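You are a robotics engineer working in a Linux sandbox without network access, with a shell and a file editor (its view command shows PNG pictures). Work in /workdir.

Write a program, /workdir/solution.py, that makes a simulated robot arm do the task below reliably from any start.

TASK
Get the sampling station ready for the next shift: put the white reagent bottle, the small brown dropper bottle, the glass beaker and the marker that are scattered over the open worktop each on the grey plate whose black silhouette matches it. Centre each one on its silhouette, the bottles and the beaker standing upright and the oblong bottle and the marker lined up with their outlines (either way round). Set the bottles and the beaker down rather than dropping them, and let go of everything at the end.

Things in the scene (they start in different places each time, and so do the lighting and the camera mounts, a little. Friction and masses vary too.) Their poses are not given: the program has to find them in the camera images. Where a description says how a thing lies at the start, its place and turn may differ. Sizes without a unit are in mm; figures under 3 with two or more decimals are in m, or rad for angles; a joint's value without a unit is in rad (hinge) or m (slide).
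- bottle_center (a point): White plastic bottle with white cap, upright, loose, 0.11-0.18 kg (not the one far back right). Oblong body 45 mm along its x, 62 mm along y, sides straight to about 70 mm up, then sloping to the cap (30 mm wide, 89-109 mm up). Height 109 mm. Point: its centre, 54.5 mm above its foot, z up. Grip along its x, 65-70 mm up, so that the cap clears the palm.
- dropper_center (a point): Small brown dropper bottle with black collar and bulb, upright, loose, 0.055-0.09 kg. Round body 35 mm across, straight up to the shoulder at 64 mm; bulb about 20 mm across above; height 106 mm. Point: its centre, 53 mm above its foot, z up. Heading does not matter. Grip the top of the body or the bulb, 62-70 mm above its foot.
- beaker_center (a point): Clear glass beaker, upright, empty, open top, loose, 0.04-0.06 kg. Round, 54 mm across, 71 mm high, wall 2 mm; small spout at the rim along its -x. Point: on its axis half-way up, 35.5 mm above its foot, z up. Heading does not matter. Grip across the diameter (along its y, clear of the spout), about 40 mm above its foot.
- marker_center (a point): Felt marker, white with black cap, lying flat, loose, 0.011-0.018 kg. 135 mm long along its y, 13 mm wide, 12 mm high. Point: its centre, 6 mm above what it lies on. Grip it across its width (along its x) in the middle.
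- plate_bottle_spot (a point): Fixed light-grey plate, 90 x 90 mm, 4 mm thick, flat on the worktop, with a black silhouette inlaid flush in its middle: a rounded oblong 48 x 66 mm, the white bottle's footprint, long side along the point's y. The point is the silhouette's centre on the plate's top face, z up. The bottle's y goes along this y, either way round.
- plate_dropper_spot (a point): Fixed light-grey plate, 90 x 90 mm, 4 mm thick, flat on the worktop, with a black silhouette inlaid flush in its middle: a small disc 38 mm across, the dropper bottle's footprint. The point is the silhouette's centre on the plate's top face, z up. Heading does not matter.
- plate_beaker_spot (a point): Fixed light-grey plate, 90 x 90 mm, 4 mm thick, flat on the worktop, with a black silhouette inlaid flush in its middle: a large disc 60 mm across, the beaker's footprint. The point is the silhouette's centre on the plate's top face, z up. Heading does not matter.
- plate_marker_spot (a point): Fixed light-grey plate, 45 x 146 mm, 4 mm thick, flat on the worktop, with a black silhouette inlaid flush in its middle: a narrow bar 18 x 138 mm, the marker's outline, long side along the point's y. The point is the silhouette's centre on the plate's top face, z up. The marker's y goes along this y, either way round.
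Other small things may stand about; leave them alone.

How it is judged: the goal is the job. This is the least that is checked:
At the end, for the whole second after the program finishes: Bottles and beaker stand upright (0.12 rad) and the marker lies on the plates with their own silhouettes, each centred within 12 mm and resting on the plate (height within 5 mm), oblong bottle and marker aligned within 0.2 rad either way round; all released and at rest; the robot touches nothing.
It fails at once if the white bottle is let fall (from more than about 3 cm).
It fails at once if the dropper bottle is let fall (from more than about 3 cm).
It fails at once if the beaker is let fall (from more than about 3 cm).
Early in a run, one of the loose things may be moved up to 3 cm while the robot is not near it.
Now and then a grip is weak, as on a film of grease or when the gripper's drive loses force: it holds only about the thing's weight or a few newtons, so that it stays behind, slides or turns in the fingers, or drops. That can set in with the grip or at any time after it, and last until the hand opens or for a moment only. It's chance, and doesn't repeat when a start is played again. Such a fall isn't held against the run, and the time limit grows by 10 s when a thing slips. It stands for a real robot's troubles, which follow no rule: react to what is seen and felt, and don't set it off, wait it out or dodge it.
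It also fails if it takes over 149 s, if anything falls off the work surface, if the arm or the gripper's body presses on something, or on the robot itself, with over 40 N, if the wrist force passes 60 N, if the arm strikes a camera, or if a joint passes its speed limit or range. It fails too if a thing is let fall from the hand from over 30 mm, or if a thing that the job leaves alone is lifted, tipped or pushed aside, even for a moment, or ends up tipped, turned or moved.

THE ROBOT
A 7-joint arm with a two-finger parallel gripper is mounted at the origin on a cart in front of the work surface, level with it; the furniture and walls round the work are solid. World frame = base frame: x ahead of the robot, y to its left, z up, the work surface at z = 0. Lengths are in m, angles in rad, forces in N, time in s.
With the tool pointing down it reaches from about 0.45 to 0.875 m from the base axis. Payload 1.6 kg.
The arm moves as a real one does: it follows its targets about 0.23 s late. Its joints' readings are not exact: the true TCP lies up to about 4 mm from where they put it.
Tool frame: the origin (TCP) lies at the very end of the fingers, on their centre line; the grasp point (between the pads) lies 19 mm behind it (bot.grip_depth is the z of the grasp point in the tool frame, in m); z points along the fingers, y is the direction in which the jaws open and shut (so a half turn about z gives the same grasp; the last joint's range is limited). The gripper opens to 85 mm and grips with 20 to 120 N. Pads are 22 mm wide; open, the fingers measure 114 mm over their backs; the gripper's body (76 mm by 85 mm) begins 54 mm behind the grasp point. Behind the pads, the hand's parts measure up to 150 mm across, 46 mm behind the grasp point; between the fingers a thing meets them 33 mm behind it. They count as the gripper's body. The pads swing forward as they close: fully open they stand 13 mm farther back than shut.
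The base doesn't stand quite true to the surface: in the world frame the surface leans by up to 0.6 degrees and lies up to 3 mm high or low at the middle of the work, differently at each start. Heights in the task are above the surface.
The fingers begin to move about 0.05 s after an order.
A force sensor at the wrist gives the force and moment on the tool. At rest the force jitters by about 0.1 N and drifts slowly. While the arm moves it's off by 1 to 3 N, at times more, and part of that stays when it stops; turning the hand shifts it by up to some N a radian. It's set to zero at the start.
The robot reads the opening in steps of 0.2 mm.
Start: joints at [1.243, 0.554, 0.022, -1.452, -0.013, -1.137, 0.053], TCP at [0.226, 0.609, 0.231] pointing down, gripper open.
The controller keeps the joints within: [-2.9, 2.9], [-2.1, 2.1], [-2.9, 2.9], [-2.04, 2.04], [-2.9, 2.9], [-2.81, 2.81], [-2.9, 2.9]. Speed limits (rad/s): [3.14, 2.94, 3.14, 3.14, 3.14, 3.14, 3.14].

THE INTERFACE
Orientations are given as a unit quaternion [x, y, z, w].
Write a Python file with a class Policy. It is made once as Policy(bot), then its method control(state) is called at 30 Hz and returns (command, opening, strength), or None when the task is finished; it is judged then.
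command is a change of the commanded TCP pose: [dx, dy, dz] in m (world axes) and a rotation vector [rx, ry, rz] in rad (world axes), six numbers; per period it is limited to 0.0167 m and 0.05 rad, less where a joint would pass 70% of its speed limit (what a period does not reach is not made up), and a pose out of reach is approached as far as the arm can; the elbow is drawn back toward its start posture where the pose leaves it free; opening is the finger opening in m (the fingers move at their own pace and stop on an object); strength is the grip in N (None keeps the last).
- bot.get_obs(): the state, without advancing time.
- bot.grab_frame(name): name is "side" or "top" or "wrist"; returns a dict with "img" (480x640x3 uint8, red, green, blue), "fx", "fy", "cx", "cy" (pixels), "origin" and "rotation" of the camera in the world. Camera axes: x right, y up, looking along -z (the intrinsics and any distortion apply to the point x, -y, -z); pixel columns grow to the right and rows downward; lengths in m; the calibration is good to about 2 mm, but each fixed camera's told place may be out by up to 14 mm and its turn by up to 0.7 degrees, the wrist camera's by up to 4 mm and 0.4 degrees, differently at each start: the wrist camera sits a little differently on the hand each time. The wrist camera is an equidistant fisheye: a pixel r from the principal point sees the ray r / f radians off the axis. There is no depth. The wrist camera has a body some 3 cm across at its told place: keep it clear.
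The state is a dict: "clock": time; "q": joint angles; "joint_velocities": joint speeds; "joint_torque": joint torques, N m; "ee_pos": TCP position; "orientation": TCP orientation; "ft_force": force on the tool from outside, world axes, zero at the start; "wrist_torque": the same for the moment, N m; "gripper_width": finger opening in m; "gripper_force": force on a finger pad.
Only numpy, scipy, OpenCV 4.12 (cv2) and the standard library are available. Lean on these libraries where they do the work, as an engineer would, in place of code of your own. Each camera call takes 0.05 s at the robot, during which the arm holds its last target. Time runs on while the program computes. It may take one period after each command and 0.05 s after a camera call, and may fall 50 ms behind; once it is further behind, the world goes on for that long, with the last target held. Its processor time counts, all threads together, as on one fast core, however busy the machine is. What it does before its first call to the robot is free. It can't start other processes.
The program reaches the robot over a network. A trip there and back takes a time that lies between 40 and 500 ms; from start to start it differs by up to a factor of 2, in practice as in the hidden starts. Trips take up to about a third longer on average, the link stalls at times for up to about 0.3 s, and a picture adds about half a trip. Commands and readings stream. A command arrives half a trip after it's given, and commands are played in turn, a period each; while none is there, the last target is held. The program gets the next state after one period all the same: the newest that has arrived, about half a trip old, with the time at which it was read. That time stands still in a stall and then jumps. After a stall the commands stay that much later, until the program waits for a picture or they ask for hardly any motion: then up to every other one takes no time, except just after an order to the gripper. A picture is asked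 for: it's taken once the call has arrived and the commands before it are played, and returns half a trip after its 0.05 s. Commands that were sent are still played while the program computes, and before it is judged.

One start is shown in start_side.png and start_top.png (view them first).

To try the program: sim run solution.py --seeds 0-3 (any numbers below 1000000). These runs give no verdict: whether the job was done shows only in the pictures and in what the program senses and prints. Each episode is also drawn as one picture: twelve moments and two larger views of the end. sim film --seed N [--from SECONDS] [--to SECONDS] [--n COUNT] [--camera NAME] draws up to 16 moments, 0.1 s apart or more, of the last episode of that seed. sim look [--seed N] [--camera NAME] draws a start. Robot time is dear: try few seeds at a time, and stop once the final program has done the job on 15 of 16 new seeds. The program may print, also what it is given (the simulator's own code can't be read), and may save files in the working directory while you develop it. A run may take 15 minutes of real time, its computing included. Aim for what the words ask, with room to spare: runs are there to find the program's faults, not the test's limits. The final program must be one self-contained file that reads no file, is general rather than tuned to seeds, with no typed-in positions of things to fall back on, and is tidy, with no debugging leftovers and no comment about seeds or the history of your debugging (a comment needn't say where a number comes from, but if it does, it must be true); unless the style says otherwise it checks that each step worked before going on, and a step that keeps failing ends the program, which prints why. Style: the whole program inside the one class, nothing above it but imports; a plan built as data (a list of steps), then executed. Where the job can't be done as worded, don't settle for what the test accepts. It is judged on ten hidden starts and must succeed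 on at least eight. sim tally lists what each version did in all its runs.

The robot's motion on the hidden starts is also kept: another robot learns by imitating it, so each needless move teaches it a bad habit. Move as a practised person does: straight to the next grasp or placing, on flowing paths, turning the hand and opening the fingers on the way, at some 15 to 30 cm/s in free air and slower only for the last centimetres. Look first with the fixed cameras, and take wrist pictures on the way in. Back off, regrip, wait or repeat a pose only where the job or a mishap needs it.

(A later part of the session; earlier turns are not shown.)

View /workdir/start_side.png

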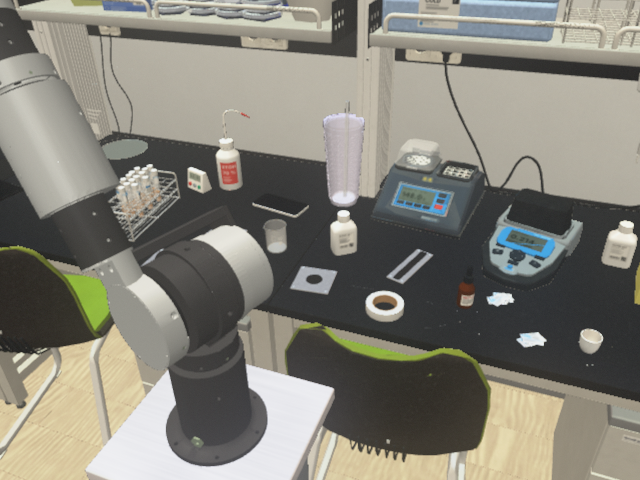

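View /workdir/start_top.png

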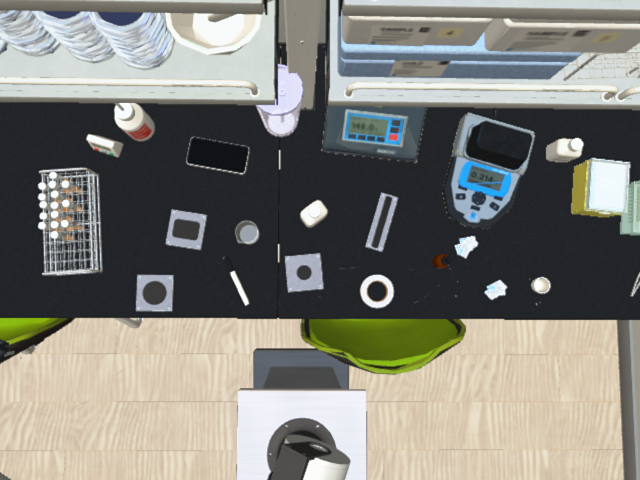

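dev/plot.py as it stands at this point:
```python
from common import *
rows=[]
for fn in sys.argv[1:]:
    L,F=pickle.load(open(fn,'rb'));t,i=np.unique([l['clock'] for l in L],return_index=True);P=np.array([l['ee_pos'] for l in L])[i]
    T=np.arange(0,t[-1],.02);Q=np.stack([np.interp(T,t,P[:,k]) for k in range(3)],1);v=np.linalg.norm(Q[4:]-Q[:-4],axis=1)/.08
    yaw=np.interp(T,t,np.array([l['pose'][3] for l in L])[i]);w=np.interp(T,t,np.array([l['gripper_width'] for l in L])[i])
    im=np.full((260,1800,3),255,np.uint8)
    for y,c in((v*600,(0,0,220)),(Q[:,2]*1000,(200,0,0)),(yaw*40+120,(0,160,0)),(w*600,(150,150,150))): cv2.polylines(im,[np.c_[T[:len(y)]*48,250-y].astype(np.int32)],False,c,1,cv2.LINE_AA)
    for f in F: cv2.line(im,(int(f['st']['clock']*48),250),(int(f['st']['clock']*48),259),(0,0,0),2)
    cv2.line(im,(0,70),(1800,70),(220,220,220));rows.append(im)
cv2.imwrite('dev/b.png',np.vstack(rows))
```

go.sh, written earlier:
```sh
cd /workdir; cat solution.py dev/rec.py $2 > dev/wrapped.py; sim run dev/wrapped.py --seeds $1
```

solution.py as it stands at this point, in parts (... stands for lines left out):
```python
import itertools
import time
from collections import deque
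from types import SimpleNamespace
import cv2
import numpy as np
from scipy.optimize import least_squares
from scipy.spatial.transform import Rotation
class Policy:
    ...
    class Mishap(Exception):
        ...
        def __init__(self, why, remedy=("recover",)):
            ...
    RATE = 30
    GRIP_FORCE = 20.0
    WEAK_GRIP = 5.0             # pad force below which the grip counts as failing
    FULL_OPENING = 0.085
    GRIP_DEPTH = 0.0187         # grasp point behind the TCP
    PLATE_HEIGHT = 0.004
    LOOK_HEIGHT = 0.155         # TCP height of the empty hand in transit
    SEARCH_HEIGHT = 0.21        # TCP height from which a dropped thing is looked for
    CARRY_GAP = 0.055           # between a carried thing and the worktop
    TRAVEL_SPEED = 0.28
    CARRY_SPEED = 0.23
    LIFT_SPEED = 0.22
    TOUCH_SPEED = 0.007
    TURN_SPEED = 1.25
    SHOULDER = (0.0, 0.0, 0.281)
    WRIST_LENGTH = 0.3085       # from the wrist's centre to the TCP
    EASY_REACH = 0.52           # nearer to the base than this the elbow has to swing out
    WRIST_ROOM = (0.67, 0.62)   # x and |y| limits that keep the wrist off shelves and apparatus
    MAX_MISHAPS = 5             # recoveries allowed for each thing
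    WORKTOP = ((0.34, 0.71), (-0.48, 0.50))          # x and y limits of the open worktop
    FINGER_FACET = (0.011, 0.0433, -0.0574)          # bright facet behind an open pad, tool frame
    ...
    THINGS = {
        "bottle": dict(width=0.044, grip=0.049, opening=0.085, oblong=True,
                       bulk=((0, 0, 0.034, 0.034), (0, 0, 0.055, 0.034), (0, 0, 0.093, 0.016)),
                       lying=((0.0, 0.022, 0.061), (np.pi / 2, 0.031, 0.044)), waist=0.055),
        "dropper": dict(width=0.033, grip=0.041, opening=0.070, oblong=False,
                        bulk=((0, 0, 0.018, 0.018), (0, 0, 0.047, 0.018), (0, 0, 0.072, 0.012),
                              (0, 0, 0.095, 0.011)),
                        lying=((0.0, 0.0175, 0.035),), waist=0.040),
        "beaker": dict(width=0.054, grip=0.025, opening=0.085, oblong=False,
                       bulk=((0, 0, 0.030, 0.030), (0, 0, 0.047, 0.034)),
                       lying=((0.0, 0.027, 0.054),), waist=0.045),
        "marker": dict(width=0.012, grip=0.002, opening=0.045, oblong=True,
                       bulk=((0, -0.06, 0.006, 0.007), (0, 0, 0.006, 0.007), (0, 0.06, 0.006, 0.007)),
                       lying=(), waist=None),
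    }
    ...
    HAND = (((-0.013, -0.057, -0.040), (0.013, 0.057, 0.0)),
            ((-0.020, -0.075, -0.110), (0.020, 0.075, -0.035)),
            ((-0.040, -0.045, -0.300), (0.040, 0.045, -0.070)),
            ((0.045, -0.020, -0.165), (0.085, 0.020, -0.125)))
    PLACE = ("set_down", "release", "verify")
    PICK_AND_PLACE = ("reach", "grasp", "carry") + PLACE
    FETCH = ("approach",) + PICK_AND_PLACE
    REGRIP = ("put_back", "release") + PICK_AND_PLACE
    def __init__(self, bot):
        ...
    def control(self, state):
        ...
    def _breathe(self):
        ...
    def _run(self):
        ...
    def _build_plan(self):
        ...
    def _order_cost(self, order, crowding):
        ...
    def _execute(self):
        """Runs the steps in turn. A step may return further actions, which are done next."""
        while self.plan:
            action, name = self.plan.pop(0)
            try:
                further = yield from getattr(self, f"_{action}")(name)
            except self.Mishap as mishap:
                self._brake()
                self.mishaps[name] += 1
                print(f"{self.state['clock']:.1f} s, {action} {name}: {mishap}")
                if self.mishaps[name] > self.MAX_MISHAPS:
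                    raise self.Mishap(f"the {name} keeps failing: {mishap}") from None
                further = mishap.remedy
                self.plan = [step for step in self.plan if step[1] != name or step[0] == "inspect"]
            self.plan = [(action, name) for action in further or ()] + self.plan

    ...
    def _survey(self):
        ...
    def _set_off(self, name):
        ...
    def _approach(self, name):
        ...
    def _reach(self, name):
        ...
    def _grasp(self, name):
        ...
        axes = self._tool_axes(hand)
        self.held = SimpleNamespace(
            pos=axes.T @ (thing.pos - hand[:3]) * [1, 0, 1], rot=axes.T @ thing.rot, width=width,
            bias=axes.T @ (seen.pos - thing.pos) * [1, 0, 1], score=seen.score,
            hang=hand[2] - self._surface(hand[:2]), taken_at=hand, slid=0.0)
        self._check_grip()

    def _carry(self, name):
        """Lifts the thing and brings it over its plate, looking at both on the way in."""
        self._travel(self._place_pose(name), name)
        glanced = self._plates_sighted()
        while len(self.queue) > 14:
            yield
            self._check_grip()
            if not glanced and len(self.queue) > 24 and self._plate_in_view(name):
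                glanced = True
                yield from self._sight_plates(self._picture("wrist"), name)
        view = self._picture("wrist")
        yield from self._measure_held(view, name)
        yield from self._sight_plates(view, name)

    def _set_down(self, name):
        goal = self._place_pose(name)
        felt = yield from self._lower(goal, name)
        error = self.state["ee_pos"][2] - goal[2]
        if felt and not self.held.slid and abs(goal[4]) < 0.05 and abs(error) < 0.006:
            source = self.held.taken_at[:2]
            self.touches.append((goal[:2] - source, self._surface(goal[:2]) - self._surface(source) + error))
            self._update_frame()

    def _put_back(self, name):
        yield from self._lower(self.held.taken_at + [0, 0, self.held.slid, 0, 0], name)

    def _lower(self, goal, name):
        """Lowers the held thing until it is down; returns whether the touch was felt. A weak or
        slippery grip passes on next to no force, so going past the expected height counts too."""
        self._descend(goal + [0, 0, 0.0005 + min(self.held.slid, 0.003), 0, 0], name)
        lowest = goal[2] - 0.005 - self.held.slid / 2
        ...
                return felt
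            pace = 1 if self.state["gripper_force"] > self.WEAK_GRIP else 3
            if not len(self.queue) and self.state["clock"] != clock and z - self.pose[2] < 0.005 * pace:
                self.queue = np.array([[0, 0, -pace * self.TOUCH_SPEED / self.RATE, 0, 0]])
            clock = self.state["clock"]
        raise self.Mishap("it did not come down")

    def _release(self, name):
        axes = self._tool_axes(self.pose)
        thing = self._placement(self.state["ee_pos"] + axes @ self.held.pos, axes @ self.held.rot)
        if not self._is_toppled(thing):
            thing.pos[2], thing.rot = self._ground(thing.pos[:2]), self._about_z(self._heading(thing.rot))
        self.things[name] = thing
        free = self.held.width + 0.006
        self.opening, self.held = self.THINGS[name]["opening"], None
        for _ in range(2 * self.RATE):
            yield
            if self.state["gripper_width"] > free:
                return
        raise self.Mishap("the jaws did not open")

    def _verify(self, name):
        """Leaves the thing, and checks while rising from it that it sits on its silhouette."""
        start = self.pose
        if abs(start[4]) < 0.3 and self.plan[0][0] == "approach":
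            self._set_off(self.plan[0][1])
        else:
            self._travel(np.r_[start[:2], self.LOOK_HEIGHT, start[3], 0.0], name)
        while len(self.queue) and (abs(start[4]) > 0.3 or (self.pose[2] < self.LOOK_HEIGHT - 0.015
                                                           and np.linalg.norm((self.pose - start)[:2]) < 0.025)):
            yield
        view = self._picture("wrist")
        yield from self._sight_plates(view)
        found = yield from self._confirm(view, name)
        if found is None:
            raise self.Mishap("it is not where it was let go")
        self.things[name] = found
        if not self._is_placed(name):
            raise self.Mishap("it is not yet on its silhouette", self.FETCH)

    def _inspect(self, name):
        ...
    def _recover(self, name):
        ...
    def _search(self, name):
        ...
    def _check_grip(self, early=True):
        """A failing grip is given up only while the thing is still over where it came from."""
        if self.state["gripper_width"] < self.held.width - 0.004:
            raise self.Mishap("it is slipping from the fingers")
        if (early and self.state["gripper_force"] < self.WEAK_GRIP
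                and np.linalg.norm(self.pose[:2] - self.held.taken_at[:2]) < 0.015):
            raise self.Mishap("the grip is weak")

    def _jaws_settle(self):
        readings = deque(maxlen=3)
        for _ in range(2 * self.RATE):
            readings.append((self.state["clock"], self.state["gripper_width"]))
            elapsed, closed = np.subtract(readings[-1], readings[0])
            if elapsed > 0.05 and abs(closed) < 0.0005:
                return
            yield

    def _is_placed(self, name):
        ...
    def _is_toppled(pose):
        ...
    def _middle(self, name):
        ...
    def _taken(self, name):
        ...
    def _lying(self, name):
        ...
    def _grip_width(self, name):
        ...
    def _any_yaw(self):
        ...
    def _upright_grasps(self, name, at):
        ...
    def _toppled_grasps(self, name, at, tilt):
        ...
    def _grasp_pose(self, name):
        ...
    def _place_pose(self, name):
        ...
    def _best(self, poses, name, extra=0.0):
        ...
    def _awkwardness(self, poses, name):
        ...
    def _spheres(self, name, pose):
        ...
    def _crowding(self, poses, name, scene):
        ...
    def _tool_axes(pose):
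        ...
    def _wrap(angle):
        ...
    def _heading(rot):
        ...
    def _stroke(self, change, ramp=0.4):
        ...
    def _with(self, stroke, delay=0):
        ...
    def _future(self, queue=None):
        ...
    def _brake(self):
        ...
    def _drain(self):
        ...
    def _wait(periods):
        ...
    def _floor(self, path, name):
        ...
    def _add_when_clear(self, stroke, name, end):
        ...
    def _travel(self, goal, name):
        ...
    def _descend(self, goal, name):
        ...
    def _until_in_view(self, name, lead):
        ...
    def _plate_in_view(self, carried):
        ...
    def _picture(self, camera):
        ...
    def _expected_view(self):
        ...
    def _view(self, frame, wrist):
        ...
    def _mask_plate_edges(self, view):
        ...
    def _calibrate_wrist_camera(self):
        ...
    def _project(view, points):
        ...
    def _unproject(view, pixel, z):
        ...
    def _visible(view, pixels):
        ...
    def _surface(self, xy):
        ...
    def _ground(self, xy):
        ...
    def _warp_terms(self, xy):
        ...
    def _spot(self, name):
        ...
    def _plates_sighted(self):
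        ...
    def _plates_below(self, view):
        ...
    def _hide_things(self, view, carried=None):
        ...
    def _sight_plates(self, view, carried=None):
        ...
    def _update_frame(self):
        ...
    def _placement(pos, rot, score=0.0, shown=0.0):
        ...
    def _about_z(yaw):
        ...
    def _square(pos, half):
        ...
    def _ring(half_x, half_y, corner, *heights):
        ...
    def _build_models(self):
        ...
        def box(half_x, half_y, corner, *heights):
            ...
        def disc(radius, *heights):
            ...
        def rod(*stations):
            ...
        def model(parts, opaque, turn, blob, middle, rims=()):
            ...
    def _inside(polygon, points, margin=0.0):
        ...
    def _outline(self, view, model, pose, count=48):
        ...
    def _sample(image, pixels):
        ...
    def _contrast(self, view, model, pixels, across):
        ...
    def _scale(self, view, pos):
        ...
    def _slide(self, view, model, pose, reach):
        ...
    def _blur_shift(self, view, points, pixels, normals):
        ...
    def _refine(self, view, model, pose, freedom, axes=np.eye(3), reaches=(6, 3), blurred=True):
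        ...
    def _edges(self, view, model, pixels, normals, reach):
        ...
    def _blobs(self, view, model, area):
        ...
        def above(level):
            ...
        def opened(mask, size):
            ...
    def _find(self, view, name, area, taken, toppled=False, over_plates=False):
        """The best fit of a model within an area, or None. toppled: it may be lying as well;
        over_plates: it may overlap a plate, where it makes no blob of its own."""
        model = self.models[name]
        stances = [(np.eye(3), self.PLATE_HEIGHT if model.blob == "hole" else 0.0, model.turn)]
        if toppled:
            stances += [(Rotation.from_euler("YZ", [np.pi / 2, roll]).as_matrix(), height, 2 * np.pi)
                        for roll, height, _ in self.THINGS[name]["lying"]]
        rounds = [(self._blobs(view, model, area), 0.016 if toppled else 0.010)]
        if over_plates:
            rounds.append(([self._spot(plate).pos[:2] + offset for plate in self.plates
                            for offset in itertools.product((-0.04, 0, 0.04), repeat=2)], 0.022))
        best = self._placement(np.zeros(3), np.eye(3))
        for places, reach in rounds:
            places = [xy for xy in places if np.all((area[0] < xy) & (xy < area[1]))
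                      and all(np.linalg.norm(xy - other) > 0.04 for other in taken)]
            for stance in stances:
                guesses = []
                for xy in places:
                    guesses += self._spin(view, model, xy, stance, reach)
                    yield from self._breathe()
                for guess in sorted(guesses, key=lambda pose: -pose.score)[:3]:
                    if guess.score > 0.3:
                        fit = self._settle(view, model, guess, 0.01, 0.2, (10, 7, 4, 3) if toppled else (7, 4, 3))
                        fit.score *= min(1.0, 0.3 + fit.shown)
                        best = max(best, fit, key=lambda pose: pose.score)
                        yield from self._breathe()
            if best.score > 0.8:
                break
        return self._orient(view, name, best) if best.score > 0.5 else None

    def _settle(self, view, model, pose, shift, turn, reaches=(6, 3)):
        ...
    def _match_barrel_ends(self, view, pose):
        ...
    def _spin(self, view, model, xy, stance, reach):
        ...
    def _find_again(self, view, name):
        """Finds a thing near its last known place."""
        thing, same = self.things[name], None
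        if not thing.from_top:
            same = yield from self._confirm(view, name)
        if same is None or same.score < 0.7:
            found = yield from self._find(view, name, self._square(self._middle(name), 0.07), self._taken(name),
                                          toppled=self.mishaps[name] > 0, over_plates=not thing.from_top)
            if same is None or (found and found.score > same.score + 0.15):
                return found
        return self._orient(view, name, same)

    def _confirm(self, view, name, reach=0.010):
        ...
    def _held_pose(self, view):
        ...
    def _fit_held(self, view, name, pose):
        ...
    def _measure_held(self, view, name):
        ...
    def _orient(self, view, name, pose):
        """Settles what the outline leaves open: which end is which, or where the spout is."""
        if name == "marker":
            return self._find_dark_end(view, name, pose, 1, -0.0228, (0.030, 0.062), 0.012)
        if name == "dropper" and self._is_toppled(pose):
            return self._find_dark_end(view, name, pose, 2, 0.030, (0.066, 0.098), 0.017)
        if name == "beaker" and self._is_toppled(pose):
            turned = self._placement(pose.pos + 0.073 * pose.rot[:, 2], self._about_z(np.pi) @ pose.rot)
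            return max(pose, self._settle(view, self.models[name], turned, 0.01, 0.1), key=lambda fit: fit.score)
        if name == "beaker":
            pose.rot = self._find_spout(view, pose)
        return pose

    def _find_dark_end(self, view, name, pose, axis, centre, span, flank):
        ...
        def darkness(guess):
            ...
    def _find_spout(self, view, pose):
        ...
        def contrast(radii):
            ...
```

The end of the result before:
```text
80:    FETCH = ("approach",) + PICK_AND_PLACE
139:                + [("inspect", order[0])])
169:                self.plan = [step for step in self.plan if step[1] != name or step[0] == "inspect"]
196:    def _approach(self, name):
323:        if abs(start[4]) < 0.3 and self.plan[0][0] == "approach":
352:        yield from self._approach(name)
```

```bash
cd /workdir && sed -i 's/if abs(start\[4\]) < 0.3 and self.plan\[0\]\[0\] == "approach":/if abs(start[4]) < 0.3 and self.plan and self.plan[0][0] == "approach":/' solution.py && mv data/run* old/ && cat > dev/shift.py <<'E'

class Policy(Policy):
    """Rig: the first thing ends up off its silhouette without the program knowing."""
    shifted=False
    def _place_pose(s,name):
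        return super()._place_pose(name)+[0,.017*(not s.shifted),0,0,0]
    def _is_placed(s,name):
        if not s.shifted:
            s.shifted=True;s.things[name].pos[:2]=s._spot(name).pos[:2]
        return super()._is_placed(name)
E
bash dev/go.sh 23-24 dev/shift.py
```

```text
seed 23: ran (38.68 s, 0.19 s of it while the program computed)
  peaks (forces smoothed over 0.04 s; joint_speed as a share of its limit): {'wrist_N': 18.29, 'joint_speed': 0.39}
  printed:
       3.7 grasp beaker w 53.8 F 19 score 0.83 r 0.523
       8.4 set_down beaker dz 0.7 sightings 0 r 0.508
       9.4 verify beaker off [0. 0. 0.] score 0.53
       11.8 grasp dropper w 32.0 F 19 score 1.00 r 0.418
       15.2 set_down dropper dz 0.3 sightings 4 r 0.638
       16.2 verify dropper off [ 0.1 -0.3  0. ] score 1.00
       19.3 grasp bottle w 43.2 F 21 score 0.94 r 0.606
       22.5 set_down bottle dz 0.5 sightings 3 r 0.444
       23.5 verify bottle off [-0.2 -0.6  0. ] score 0.71
       25.8 grasp marker w 11.7 F 22 score 1.00 r 0.549
       28.8 set_down marker dz 0.2 sightings 5 r 0.607
       29.9 verify marker off [ 2.3 -0.1  0. ] score 0.94
       -> ('reach', 'grasp', 'carry', 'set_down', 'release', 'verify')
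       34.1 grasp beaker w 53.8 F 20 score 0.47 r 0.496
       36.1 set_down beaker dz -0.5 sightings 3 r 0.506
       37.1 verify beaker off [ 1.6 -1.   0. ] score 0.74
    Done: every thing is on its plate.
    data/run_1799223527398.pkl mount [ 0.  -0.9  2.3] lean [ 0.0009 -0.0013 -0.006 ]
seed 24: ran (36.83 s, 0.31 s of it while the program computed)
  peaks (forces smoothed over 0.04 s; joint_speed as a share of its limit): {'wrist_N': 24.03, 'joint_speed': 0.6}
  printed:
       3.6 grasp bottle w 43.4 F 21 score 0.90 r 0.593
       7.6 set_down bottle dz -1.0 sightings 0 r 0.435
       8.5 verify bottle off [0. 0. 0.] score 0.77
       10.8 grasp dropper w 32.2 F 20 score 1.00 r 0.625
       13.8 set_down dropper dz -0.4 sightings 0 r 0.644
       14.8 verify dropper off [ 0.4 -2.2  0. ] score 0.83
       18.0 grasp beaker w 53.8 F 19 score 0.92 r 0.505
       20.3 set_down beaker dz 0.6 sightings 3 r 0.513
       21.4 verify beaker off [-1.1  0.1  0. ] score 0.76
       24.4 grasp marker w 11.7 F 23 score 1.00 r 0.605
       27.0 set_down marker dz 0.1 sightings 2 r 0.644
       28.1 verify marker off [1.3 0.5 0. ] score 0.94
       -> ('reach', 'grasp', 'carry', 'set_down', 'release', 'verify')
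       32.1 grasp bottle w 43.4 F 19 score 0.57 r 0.433
       34.4 set_down bottle dz -0.1 sightings 4 r 0.433
       35.3 verify bottle off [-0.4  0.5  0. ] score 0.83
    Done: every thing is on its plate.
    data/run_1799223530923.pkl mount [-3.4  2.3 -2.2] lean [0.0008 0.0008 0.0068]
seed 23 drawn, picture: /workdir/pics/film_31_23.png
seed 24 drawn, picture: /workdir/pics/film_31_24.png
2 run
```

```bash
cd /workdir && python dev/plot.py data/run*; awk 'length>110{print FILENAME": "FNR": "length}' solution.py; python -m pyflakes solution.py 2>&1 | head; python - <<'E'
import re
s=open('/workdir/solution.py').read()
for n in re.findall(r'def (_\w+)',s)+re.findall(r'^    ([A-Z_]+) =',s,re.M):
    if len(re.findall(r'\b'+n+r'\b',s))<2: print('once',n)
E
```

View /workdir/dev/b.png

```text
solution.py: 328: 113
solution.py: 1097: 114
solution.py: 1143: 112
solution.py: 1199: 113
once _reach
once _grasp
once _carry
once _set_down
once _put_back
once _release
once _verify
once _inspect
once _recover
```

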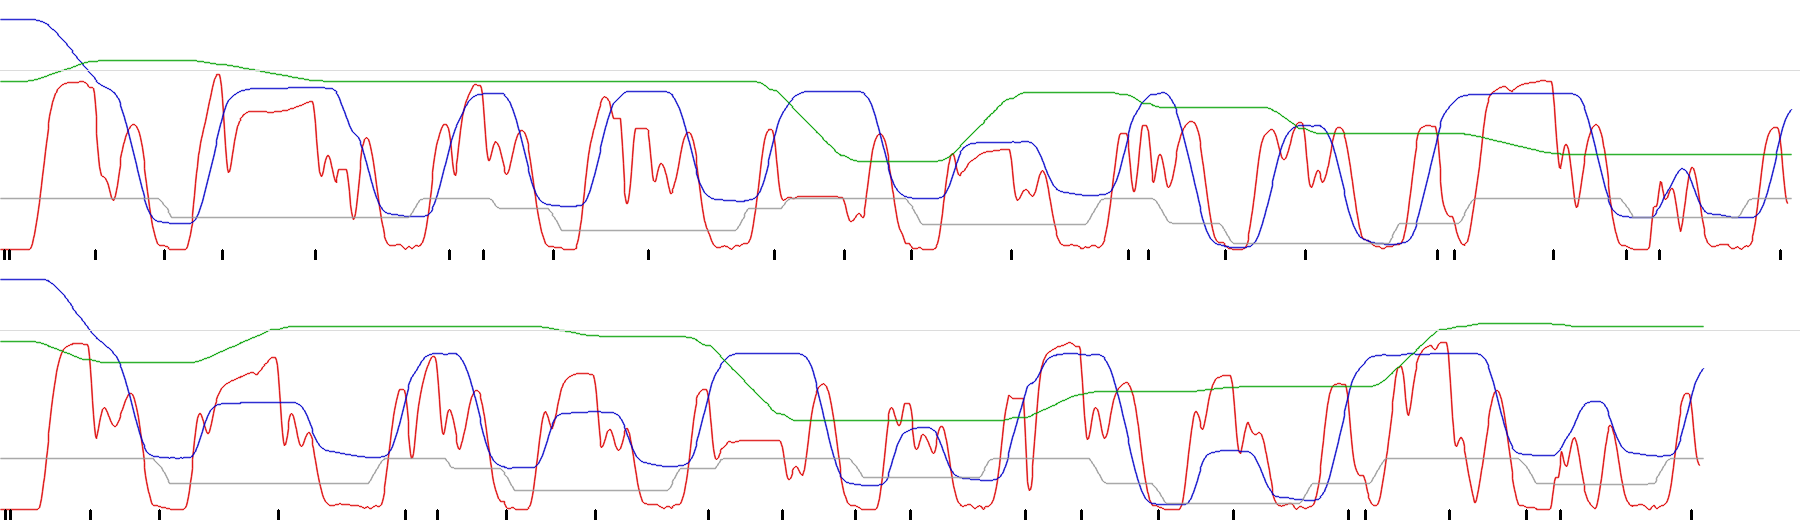

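```bash
cd /workdir && python - <<'E'
s=open('solution.py').read()
def rep(a,b):
    global s
    assert s.count(a)==1,a
    s=s.replace(a,b)
rep('''        while len(self.queue) and (abs(start[4]) > 0.3 or (self.pose[2] < self.LOOK_HEIGHT - 0.015
                                                           and np.linalg.norm((self.pose - start)[:2]) < 0.025)):
            yield
''','''        if slanted:
            yield from self._drain()
        while (len(self.queue) and self.pose[2] < self.LOOK_HEIGHT - 0.015
               and np.linalg.norm((self.pose - start)[:2]) < 0.025):
            yield
''')
rep('''        start = self.pose
        if abs(start[4]) < 0.3 and self.plan''','''        start, slanted = self.pose, abs(self.pose[4]) > 0.3
        if not slanted and self.plan''')
rep('''                        fit = self._settle(view, model, guess, 0.01, 0.2, (10, 7, 4, 3) if toppled else (7, 4, 3))''',
'''                        fit = self._settle(view, model, guess, 0.01, 0.2, reaches)''')
rep('''        best = self._placement(np.zeros(3), np.eye(3))
''','''        reaches = (10, 7, 4, 3) if toppled else (7, 4, 3)
        best = self._placement(np.zeros(3), np.eye(3))
''')
rep('''            found = yield from self._find(view, name, self._square(self._middle(name), 0.07), self._taken(name),
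                                          toppled''','''            area = self._square(self._middle(name), 0.07)
            found = yield from self._find(view, name, area, self._taken(name),
                                          toppled''')
rep('''            return max(pose, self._settle(view, self.models[name], turned, 0.01, 0.1), key=lambda fit: fit.score)''',
'''            turned = self._settle(view, self.models[name], turned, 0.01, 0.1)
            return max(pose, turned, key=lambda fit: fit.score)''')
rep('''"""Runs the steps in turn. A step may return further actions, which are done next."""''',
'''"""Runs the steps in turn, each by the method named after its action.
        A step may return further actions, which are done next."""''')
rep('''    def _carry(self, name):
        """Lifts the thing and brings it over its plate, looking at both on the way in."""''','''    def _carry(self, name):
        """Lifts the thing and brings it over its plate, looking at both on the way in. If no plate
        has been measured yet, one is glanced at in passing to learn the top camera's error."""''')
rep('''    def _set_down(self, name):
''','''    def _set_down(self, name):
        """Lowers the thing onto its silhouette; the height of the touch refines the worktop's lean."""
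''')
rep('''    def _put_back(self, name):
''','''    def _put_back(self, name):
        """Lowers the thing to where it was taken from, for a new grip."""
''')
rep('''    def _release(self, name):
''','''    def _release(self, name):
        """Opens the jaws and notes where the thing should now be."""
''')
open('solution.py','w').write(s)
E
awk 'length>110{print FNR": "length}' solution.py; sed -n 186,400p solution.py; sim run solution.py --seeds 100-103
```

```text
                found.from_top = True
                self.things[name] = found
            else:
                self.plates[name.split()[0]] = SimpleNamespace(top=found, sightings=[])

    def _set_off(self, name):
        """Starts the empty hand on its way to a thing."""
        yaw = self._grasp_pose(name)[3]
        self._travel(np.r_[self._middle(name)[:2], self.LOOK_HEIGHT, yaw, 0.0], name)
        self.bound_for = name

    def _approach(self, name):
        """Flies toward the thing and looks at it on the way in."""
        if self.bound_for != name:
            self._set_off(name)
        thing, self.bound_for = self.things[name], None
        self.opening = max(self.opening, self.THINGS[name]["opening"])
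        for lead in (14, 4):            # the later look is for a thing that was partly hidden
            yield from self._until_in_view(name, lead)
            view = self._picture("wrist")
            yield from self._sight_plates(view)
            for other, pose in self.things.items():
                if other == name or (pose.from_top and np.linalg.norm(pose.pos - thing.pos) < 0.15):
                    found = yield from self._find_again(view, other)
                    if found and (other == name or found.shown > 0.8):
                        self.things[other] = found
            if self.things[name] is not thing and self.things[name].shown > 0.72:
                break
        if self.things[name] is thing:
            raise self.Mishap("it is not where it was expected")

    def _reach(self, name):
        """Brings the open fingers round the thing."""
        goal = self._grasp_pose(name)
        self.opening = self.THINGS[name]["opening"]
        self._descend(goal, name)
        resting = self.state["ft_force"]
        for _ in range(len(self.queue) + 2 * self.RATE):
            yield
            if np.linalg.norm(self.state["ft_force"] - resting) > 12:
                raise self.Mishap("the hand ran into something")
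            if len(self.queue) < 3 and np.linalg.norm(self.state["ee_pos"] - goal[:3]) < 0.005:
                return
        raise self.Mishap("the hand did not get there")

    def _grasp(self, name):
        """Closes the jaws. A picture taken meanwhile shows just where the thing is between them."""
        thing, model = self.things[name], self.models[name]
        wide, self.opening = self.opening, 0.0
        yield from self._wait(2)
        view = self._picture("wrist")
        view.gap = self._grip_width(name)
        seen = self._refine(view, model, self._slide(view, model, thing, 0.011),
                            [0.003, 0.003, 0.001, 0, 0, 0], reaches=(7, 4, 3), blurred=False)
        if seen.score > 0.5 and not self._is_toppled(thing):
            thing.pos[:2] = seen.pos[:2]
        for _ in range(self.RATE):
            yield
            if self.state["gripper_width"] < wide - 0.005:
                break
        yield from self._jaws_settle()
        width = self.state["gripper_width"]
        if abs(width - self._grip_width(name)) > 0.006:
            raise self.Mishap(f"the jaws closed to {width * 1000:.0f} mm")
        hand = np.r_[self.state["ee_pos"], self.pose[3:]]
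        axes = self._tool_axes(hand)
        self.held = SimpleNamespace(
            pos=axes.T @ (thing.pos - hand[:3]) * [1, 0, 1], rot=axes.T @ thing.rot, width=width,
            bias=axes.T @ (seen.pos - thing.pos) * [1, 0, 1], score=seen.score,
            hang=hand[2] - self._surface(hand[:2]), taken_at=hand, slid=0.0)
        self._check_grip()

    def _carry(self, name):
        """Lifts the thing and brings it over its plate, looking at both on the way in. If no plate
        has been measured yet, one is glanced at in passing to learn the top camera's error."""
        self._travel(self._place_pose(name), name)
        glanced = self._plates_sighted()
        while len(self.queue) > 14:
            yield
            self._check_grip()
            if not glanced and len(self.queue) > 24 and self._plate_in_view(name):
                glanced = True
                yield from self._sight_plates(self._picture("wrist"), name)
        view = self._picture("wrist")
        yield from self._measure_held(view, name)
        yield from self._sight_plates(view, name)

    def _set_down(self, name):
        """Lowers the thing onto its silhouette; the height of the touch refines the worktop's lean."""
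        goal = self._place_pose(name)
        felt = yield from self._lower(goal, name)
        error = self.state["ee_pos"][2] - goal[2]
        if felt and not self.held.slid and abs(goal[4]) < 0.05 and abs(error) < 0.006:
            source = self.held.taken_at[:2]
            self.touches.append((goal[:2] - source, self._surface(goal[:2]) - self._surface(source) + error))
            self._update_frame()

    def _put_back(self, name):
        """Lowers the thing to where it was taken from, for a new grip."""
        yield from self._lower(self.held.taken_at + [0, 0, self.held.slid, 0, 0], name)

    def _lower(self, goal, name):
        """Lowers the held thing until it is down; returns whether the touch was felt. A weak or
        slippery grip passes on next to no force, so going past the expected height counts too."""
        self._descend(goal + [0, 0, 0.0005 + min(self.held.slid, 0.003), 0, 0], name)
        lowest = goal[2] - 0.005 - self.held.slid / 2
        forces, clock = deque(maxlen=8), None
        for _ in range(len(self.queue) + 6 * self.RATE):
            yield
            z, force = self.state["ee_pos"][2], self.state["ft_force"][2]
            near = z < goal[2] + 0.006
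            if not near:
                self._check_grip(early=False)
            forces.append(force)
            felt = force - np.median(forces) > (1.6 if near else 5.0)
            if felt or z < lowest:
                self.queue = np.array([[0, 0, z + 0.0005 - self.pose[2], 0, 0]])
                return felt
            pace = 1 if self.state["gripper_force"] > self.WEAK_GRIP else 3
            if not len(self.queue) and self.state["clock"] != clock and z - self.pose[2] < 0.005 * pace:
                self.queue = np.array([[0, 0, -pace * self.TOUCH_SPEED / self.RATE, 0, 0]])
            clock = self.state["clock"]
        raise self.Mishap("it did not come down")

    def _release(self, name):
        """Opens the jaws and notes where the thing should now be."""
        axes = self._tool_axes(self.pose)
        thing = self._placement(self.state["ee_pos"] + axes @ self.held.pos, axes @ self.held.rot)
        if not self._is_toppled(thing):
            thing.pos[2], thing.rot = self._ground(thing.pos[:2]), self._about_z(self._heading(thing.rot))
        self.things[name] = thing
        free = self.held.width + 0.006
        self.opening, self.held = self.THINGS[name]["opening"], None
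        for _ in range(2 * self.RATE):
            yield
            if self.state["gripper_width"] > free:
                return
        raise self.Mishap("the jaws did not open")

    def _verify(self, name):
        """Leaves the thing, and checks while rising from it that it sits on its silhouette."""
        start, slanted = self.pose, abs(self.pose[4]) > 0.3
        if not slanted and self.plan and self.plan[0][0] == "approach":
            self._set_off(self.plan[0][1])
        else:
            self._travel(np.r_[start[:2], self.LOOK_HEIGHT, start[3], 0.0], name)
        if slanted:
            yield from self._drain()
        while (len(self.queue) and self.pose[2] < self.LOOK_HEIGHT - 0.015
               and np.linalg.norm((self.pose - start)[:2]) < 0.025):
            yield
        view = self._picture("wrist")
        yield from self._sight_plates(view)
        found = yield from self._confirm(view, name)
        if found is None:
            raise self.Mishap("it is not where it was let go")
        self.things[name] = found
        if not self._is_placed(name):
            raise self.Mishap("it is not yet on its silhouette", self.FETCH)

    def _inspect(self, name):
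        """A last look from above at the first thing placed, which may have been shifted since.
        The hand goes back to it only if the arm hides nothing and it does not show in its place."""
        yield from self._drain()
        view, thing, model = self._picture("top"), self.things[name], self.models[name]
        found = yield from self._confirm(view, name, 0.004)
        places = [found.pos[:2]] if found else []
        if model.blob == "brown":       # its outline alone looks like its empty silhouette
            places = self._blobs(view, model, self._square(thing.pos, 0.045))
        self._hide_things(view)
        plate = self._refine(view, self.models[f"{name} plate"], self._spot(name), [0.003, 0.003, 0, 0, 0, 0])
        if plate.score < 0.9 or any(np.linalg.norm(xy - thing.pos[:2]) < 0.01 for xy in places):
            return ()
        yield from self._approach(name)
        return () if self._is_placed(name) else self.PICK_AND_PLACE

    def _recover(self, name):
        """Works out where the thing now is, and returns the actions that finish its job."""
        if self.held:
            yield from self._drain()
            yield from self._jaws_settle()
            if self.state["gripper_width"] > 0.004:
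                yield from self._measure_held(self._picture("wrist"), name)
            if self.state["gripper_width"] > 0.004:
                self.held.width = self.state["gripper_width"]
                if np.linalg.norm(self.pose[:2] - self._place_pose(name)[:2]) < 0.015:
                    return self.PLACE
                if np.linalg.norm(self.pose[:2] - self.held.taken_at[:2]) < 0.04:
                    return self.REGRIP
                return ("carry",) + self.PLACE
            self.things[name] = self._placement(np.r_[self.state["ee_pos"][:2], 0.0], np.eye(3))
            self.held = None
        else:
            self.opening = self.FULL_OPENING
            yield from self._wait(8)
        yield from self._search(name)
        return () if self._is_placed(name) else self.FETCH

    def _search(self, name):
        """Finds a lost thing, standing or toppled: first from the hand, then from above."""
        last, yaw = self._middle(name)[:2], self._future()[-1, 3]
        behind = last - 0.025 * np.array([np.cos(yaw), np.sin(yaw)])
        behind *= max(1.0, 0.44 / np.linalg.norm(behind))
        aside = np.array([0.45, last[1] - 0.4 * np.sign(last[1])])
        for camera, xy, turn, area in (
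                ("wrist", behind, yaw, self._square(last, 0.2)),
                ("top", aside, np.arctan2(aside[1], aside[0]), np.transpose(self.WORKTOP))):
            self._travel(np.r_[xy, self.SEARCH_HEIGHT, turn, 0.0], name)
            yield from self._wait(12)
            self.opening = self.FULL_OPENING
            yield from self._drain()
            yield from self._wait(6)
            area = np.clip(area, *np.transpose(self.WORKTOP))
            found = yield from self._find(self._picture(camera), name, area, self._taken(name),
                                          toppled=True, over_plates=True)
seed 100: ran (42.03 s, 0.28 s of it while the program computed)
  peaks (forces smoothed over 0.04 s; joint_speed as a share of its limit): {'wrist_N': 22.85, 'joint_speed': 0.48}
  printed:
    22.3 s, carry bottle: the grip is weak
    22.8 s: the bottle has slid 51 mm in the fingers
    Done: every thing is on its plate.
seed 101: ran (36.48 s, 0.33 s of it while the program computed)
  peaks (forces smoothed over 0.04 s; joint_speed as a share of its limit): {'wrist_N': 21.79, 'joint_speed': 0.45}
  printed:
    11.9 s, carry dropper: the grip is weak
    12.4 s, put_back dropper: it is slipping from the fingers
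    Done: every thing is on its plate.
seed 102: ran (40.23 s, 0.37 s of it while the program computed)
  peaks (forces smoothed over 0.04 s; joint_speed as a share of its limit): {'wrist_N': 20.69, 'joint_speed': 0.24}
  printed:
    4.2 s, carry beaker: the grip is weak
    4.7 s: the beaker has slid 19 mm in the fingers
    5.1 s, put_back beaker: it is slipping from the fingers
    Done: every thing is on its plate.
seed 103: ran (42.48 s, 0.31 s of it while the program computed)
  peaks (forces smoothed over 0.04 s; joint_speed as a share of its limit): {'wrist_N': 23.61, 'joint_speed': 0.31}
  printed:
    24.7 s: the dropper has slid 8 mm in the fingers
    Done: every thing is on its plate.
seed 100 drawn, picture: /workdir/pics/film_35_100.png
seed 101 drawn, picture: /workdir/pics/film_35_101.png
seed 102 drawn, picture: /workdir/pics/film_35_102.png
seed 103 drawn, picture: /workdir/pics/film_35_103.png
4 run
```

View /workdir/pics/film_35_102.png

```bash
cd /workdir && sim film --seed 102 --from 3.8 --to 9 --n 16 --camera wrist; sim film --seed 101 --from 11.4 --to 16 --n 16 --camera wrist; sim film --seed 100 --from 21.8 --to 28 --n 16 --camera side; sim tally | tail -8
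```

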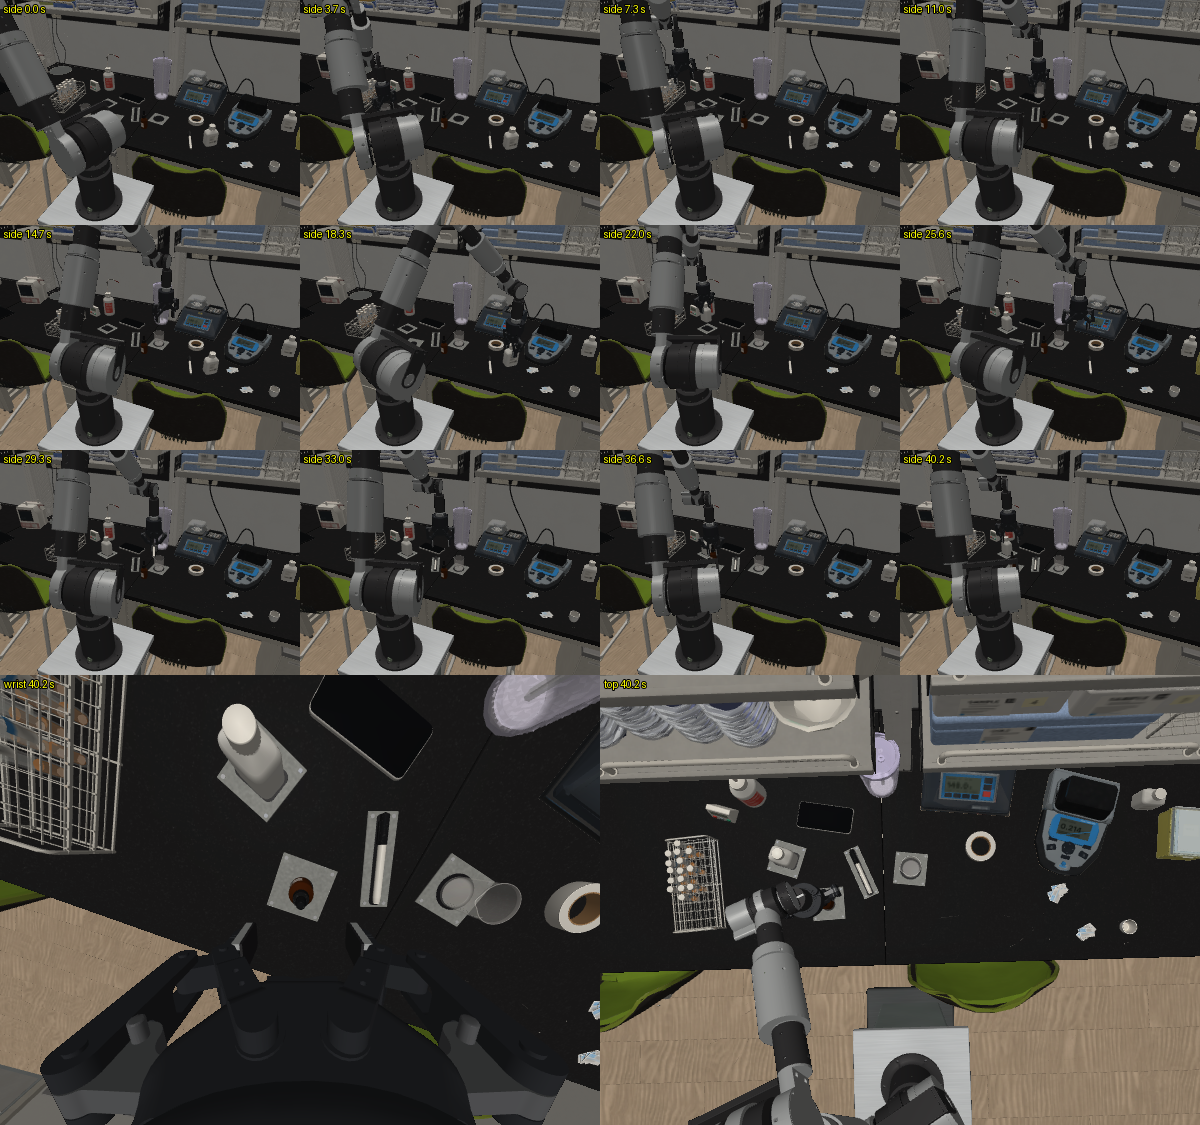

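```text
picture: /workdir/pics/part_1_102.png
picture: /workdir/pics/part_2_101.png
picture: /workdir/pics/part_3_100.png
version 4, dev/wrapped.py: 6 runs, on seeds 3-8; peak wrist force 31 N, highest fall 1 mm, largest shift of a thing to be left alone 0 mm
version 5, dev/wrapped.py: 2 runs, on seeds 9-10; peak wrist force 19 N, highest fall 5 mm, largest shift of a thing to be left alone 0 mm
version 6, dev/wrapped.py: 6 runs, on seeds 11-16; peak wrist force 38 N, highest fall 0 mm, largest shift of a thing to be left alone 0 mm
version 7, dev/wrapped.py: 6 runs, on seeds 15-20; peak wrist force 26 N, highest fall 0 mm, largest shift of a thing to be left alone 0 mm
version 8, dev/wrapped.py: 2 runs, on seeds 21-22; peak wrist force 49 N, highest fall 14 mm, largest shift of a thing to be left alone 0 mm
version 9, dev/wrapped.py: 1 runs, on seeds 23; peak wrist force 19 N, highest fall 4 mm, largest shift of a thing to be left alone 0 mm
version 10, dev/wrapped.py: 2 runs, on seeds 23-24; peak wrist force 24 N, highest fall 0 mm, largest shift of a thing to be left alone 0 mm
version 11, solution.py as it stands: 4 runs, on seeds 100-103; peak wrist force 24 N, highest fall 0 mm, largest shift of a thing to be left alone 0 mm
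```

View /workdir/pics/part_1_102.png

View /workdir/pics/part_2_101.png

View /workdir/pics/part_3_100.png

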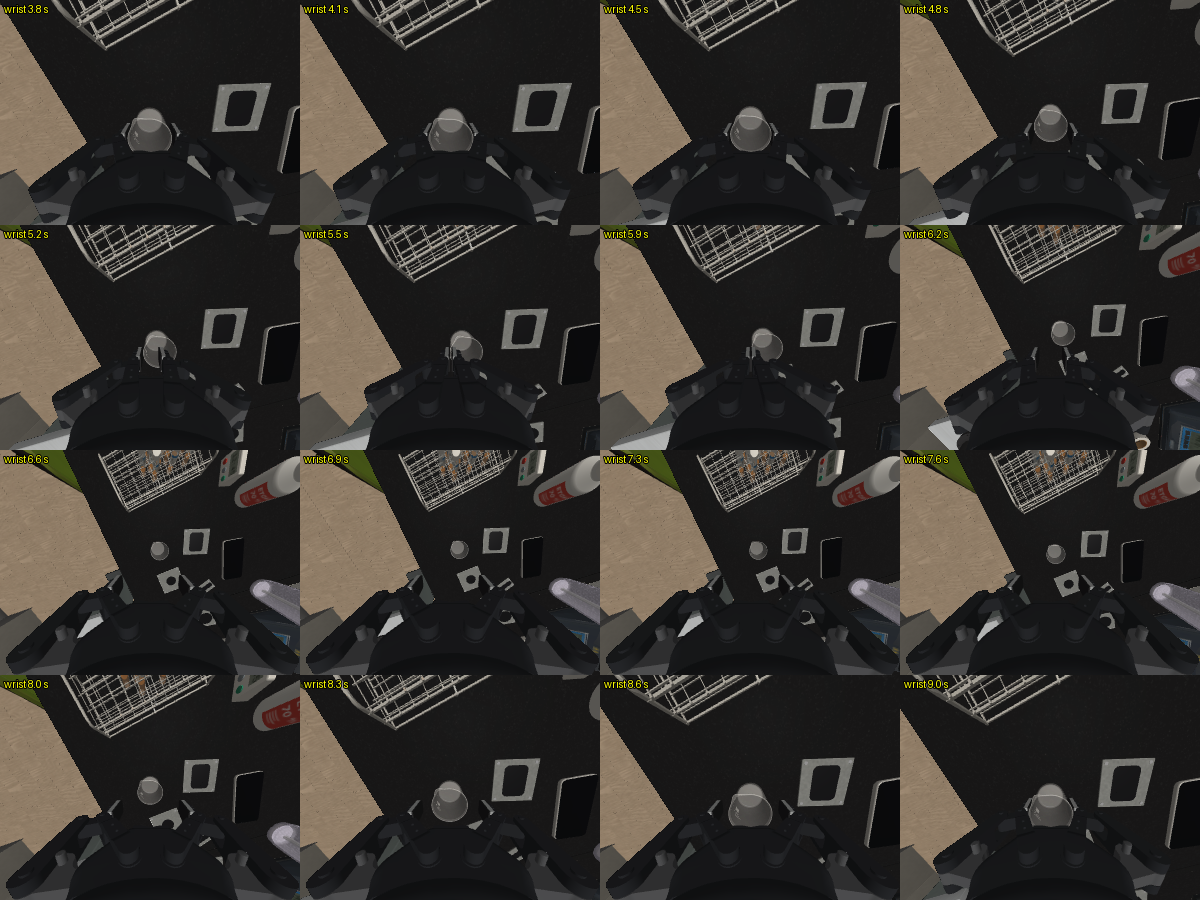

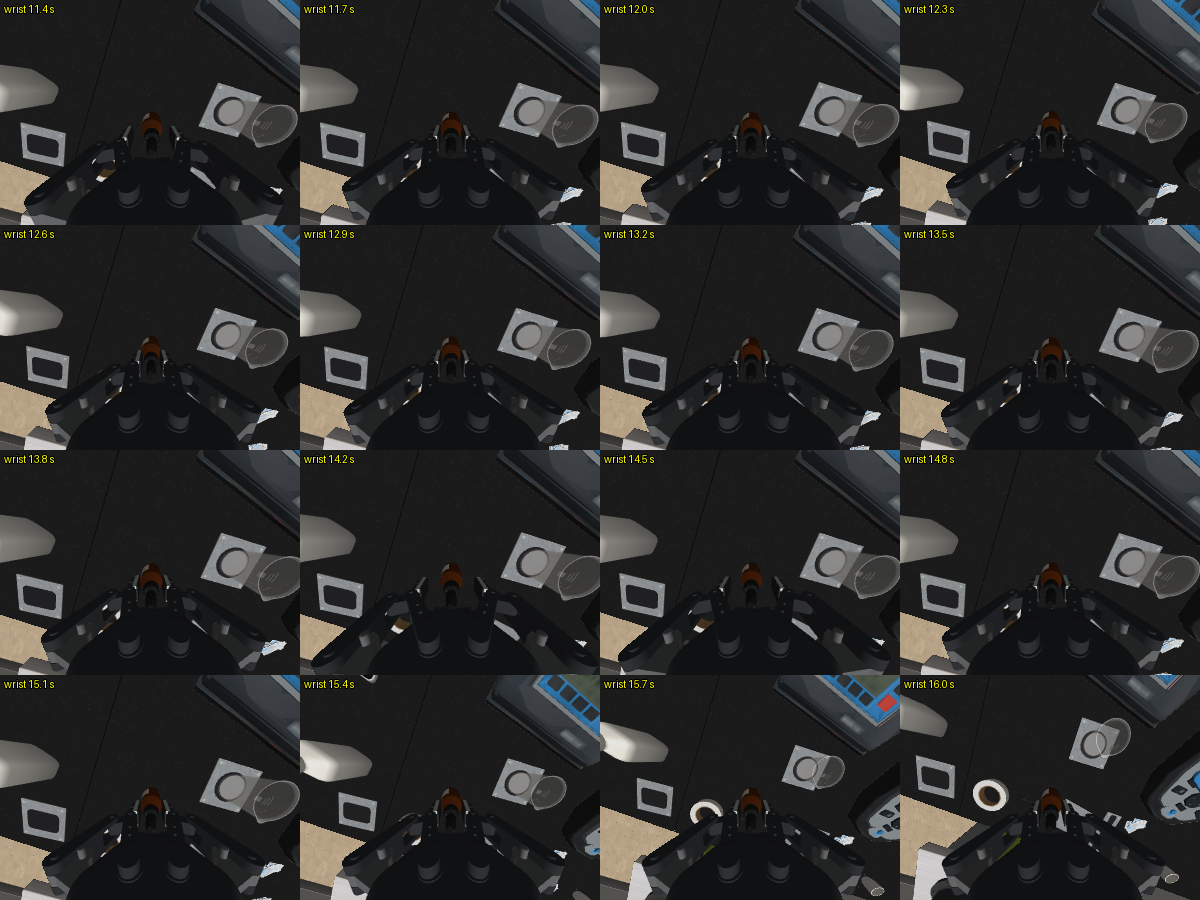

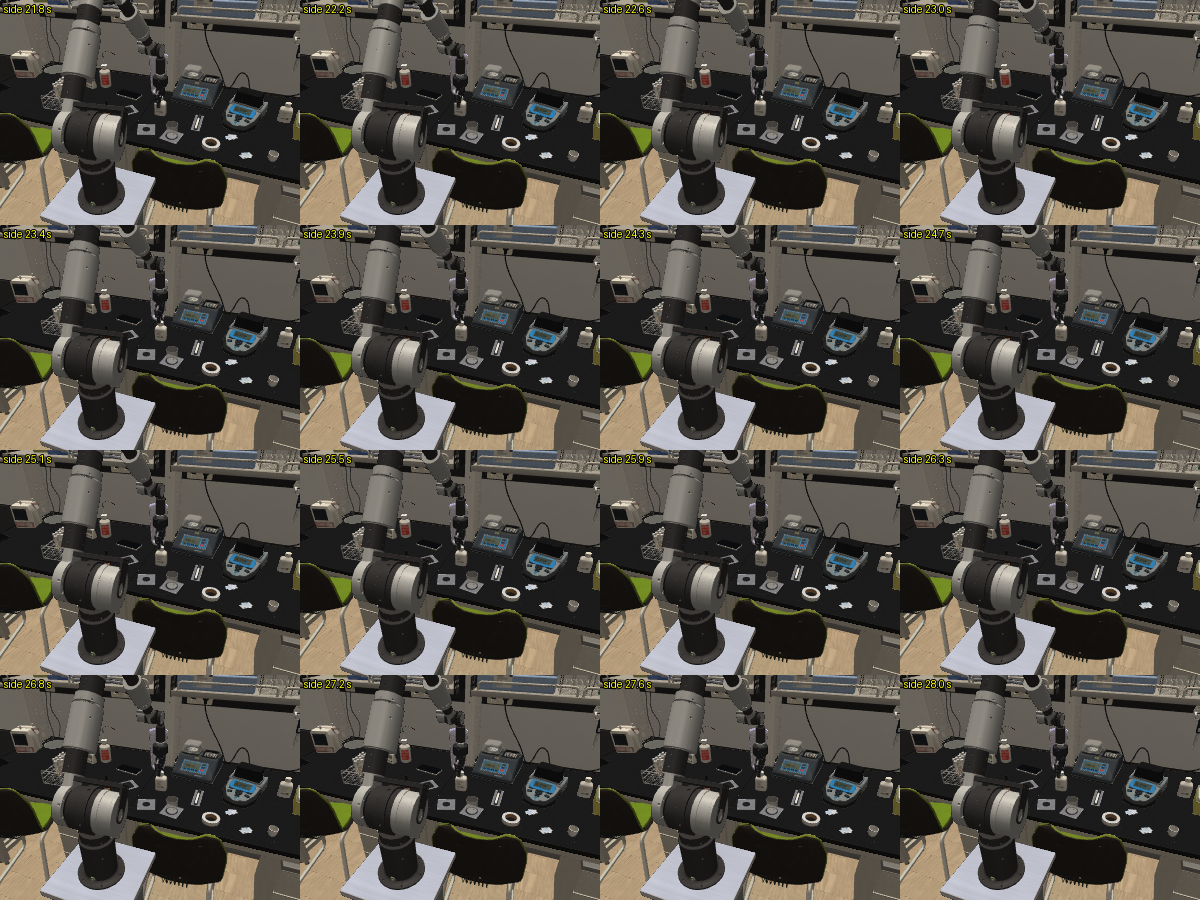

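```bash
cd /workdir && python - <<'E'
s=open('solution.py').read()
def rep(a,b):
    global s
    assert s.count(a)==1,a
    s=s.replace(a,b)
rep('''        if self.held:
            yield from self._drain()
            yield from self._jaws_settle()
''','''        if self.held:
            yield from self._arm_settle()
            yield from self._jaws_settle()
''')
rep('''    def _jaws_settle(self):
''','''    def _arm_settle(self):
        """Waits until the arm has caught up with its commands."""
        for _ in range(len(self.queue) + self.RATE):
            if not len(self.queue) and np.linalg.norm(self.state["ee_pos"] - self.pose[:3]) < 0.005:
                return
            yield

    def _jaws_settle(self):
''')
open('solution.py','w').write(s)
E
sim run solution.py --seeds 104-108
```

```text
seed 104: ran (32.12 s, 0.33 s of it while the program computed)
  peaks (forces smoothed over 0.04 s; joint_speed as a share of its limit): {'wrist_N': 20.92, 'joint_speed': 0.35}
  printed:
    17.1 s, carry dropper: the grip is weak
    17.6 s: the dropper has slid 18 mm in the fingers
    Done: every thing is on its plate.
seed 105: ran (28.76 s, 0.17 s of it while the program computed)
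  peaks (forces smoothed over 0.04 s; joint_speed as a share of its limit): {'wrist_N': 27.08, 'joint_speed': 0.27}
  printed:
    Done: every thing is on its plate.
seed 106: ran (32.03 s, 0.33 s of it while the program computed)
  peaks (forces smoothed over 0.04 s; joint_speed as a share of its limit): {'wrist_N': 19.08, 'joint_speed': 0.38}
  printed:
    Done: every thing is on its plate.
seed 107: ran (33.87 s, 0.34 s of it while the program computed)
  peaks (forces smoothed over 0.04 s; joint_speed as a share of its limit): {'wrist_N': 21.44, 'joint_speed': 0.17}
  printed:
    23.8 s, carry dropper: the grip is weak
    Done: every thing is on its plate.
seed 108: ran (39.08 s, 0.28 s of it while the program computed)
  peaks (forces smoothed over 0.04 s; joint_speed as a share of its limit): {'wrist_N': 16.29, 'joint_speed': 0.25}
  printed:
    4.5 s, carry marker: the grip is weak
    Done: every thing is on its plate.
seed 104 drawn, picture: /workdir/pics/film_40_104.png
seed 105 drawn, picture: /workdir/pics/film_40_105.png
seed 106 drawn, picture: /workdir/pics/film_40_106.png
seed 107 drawn, picture: /workdir/pics/film_40_107.png
seed 108 drawn, picture: /workdir/pics/film_40_108.png
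5 run
```

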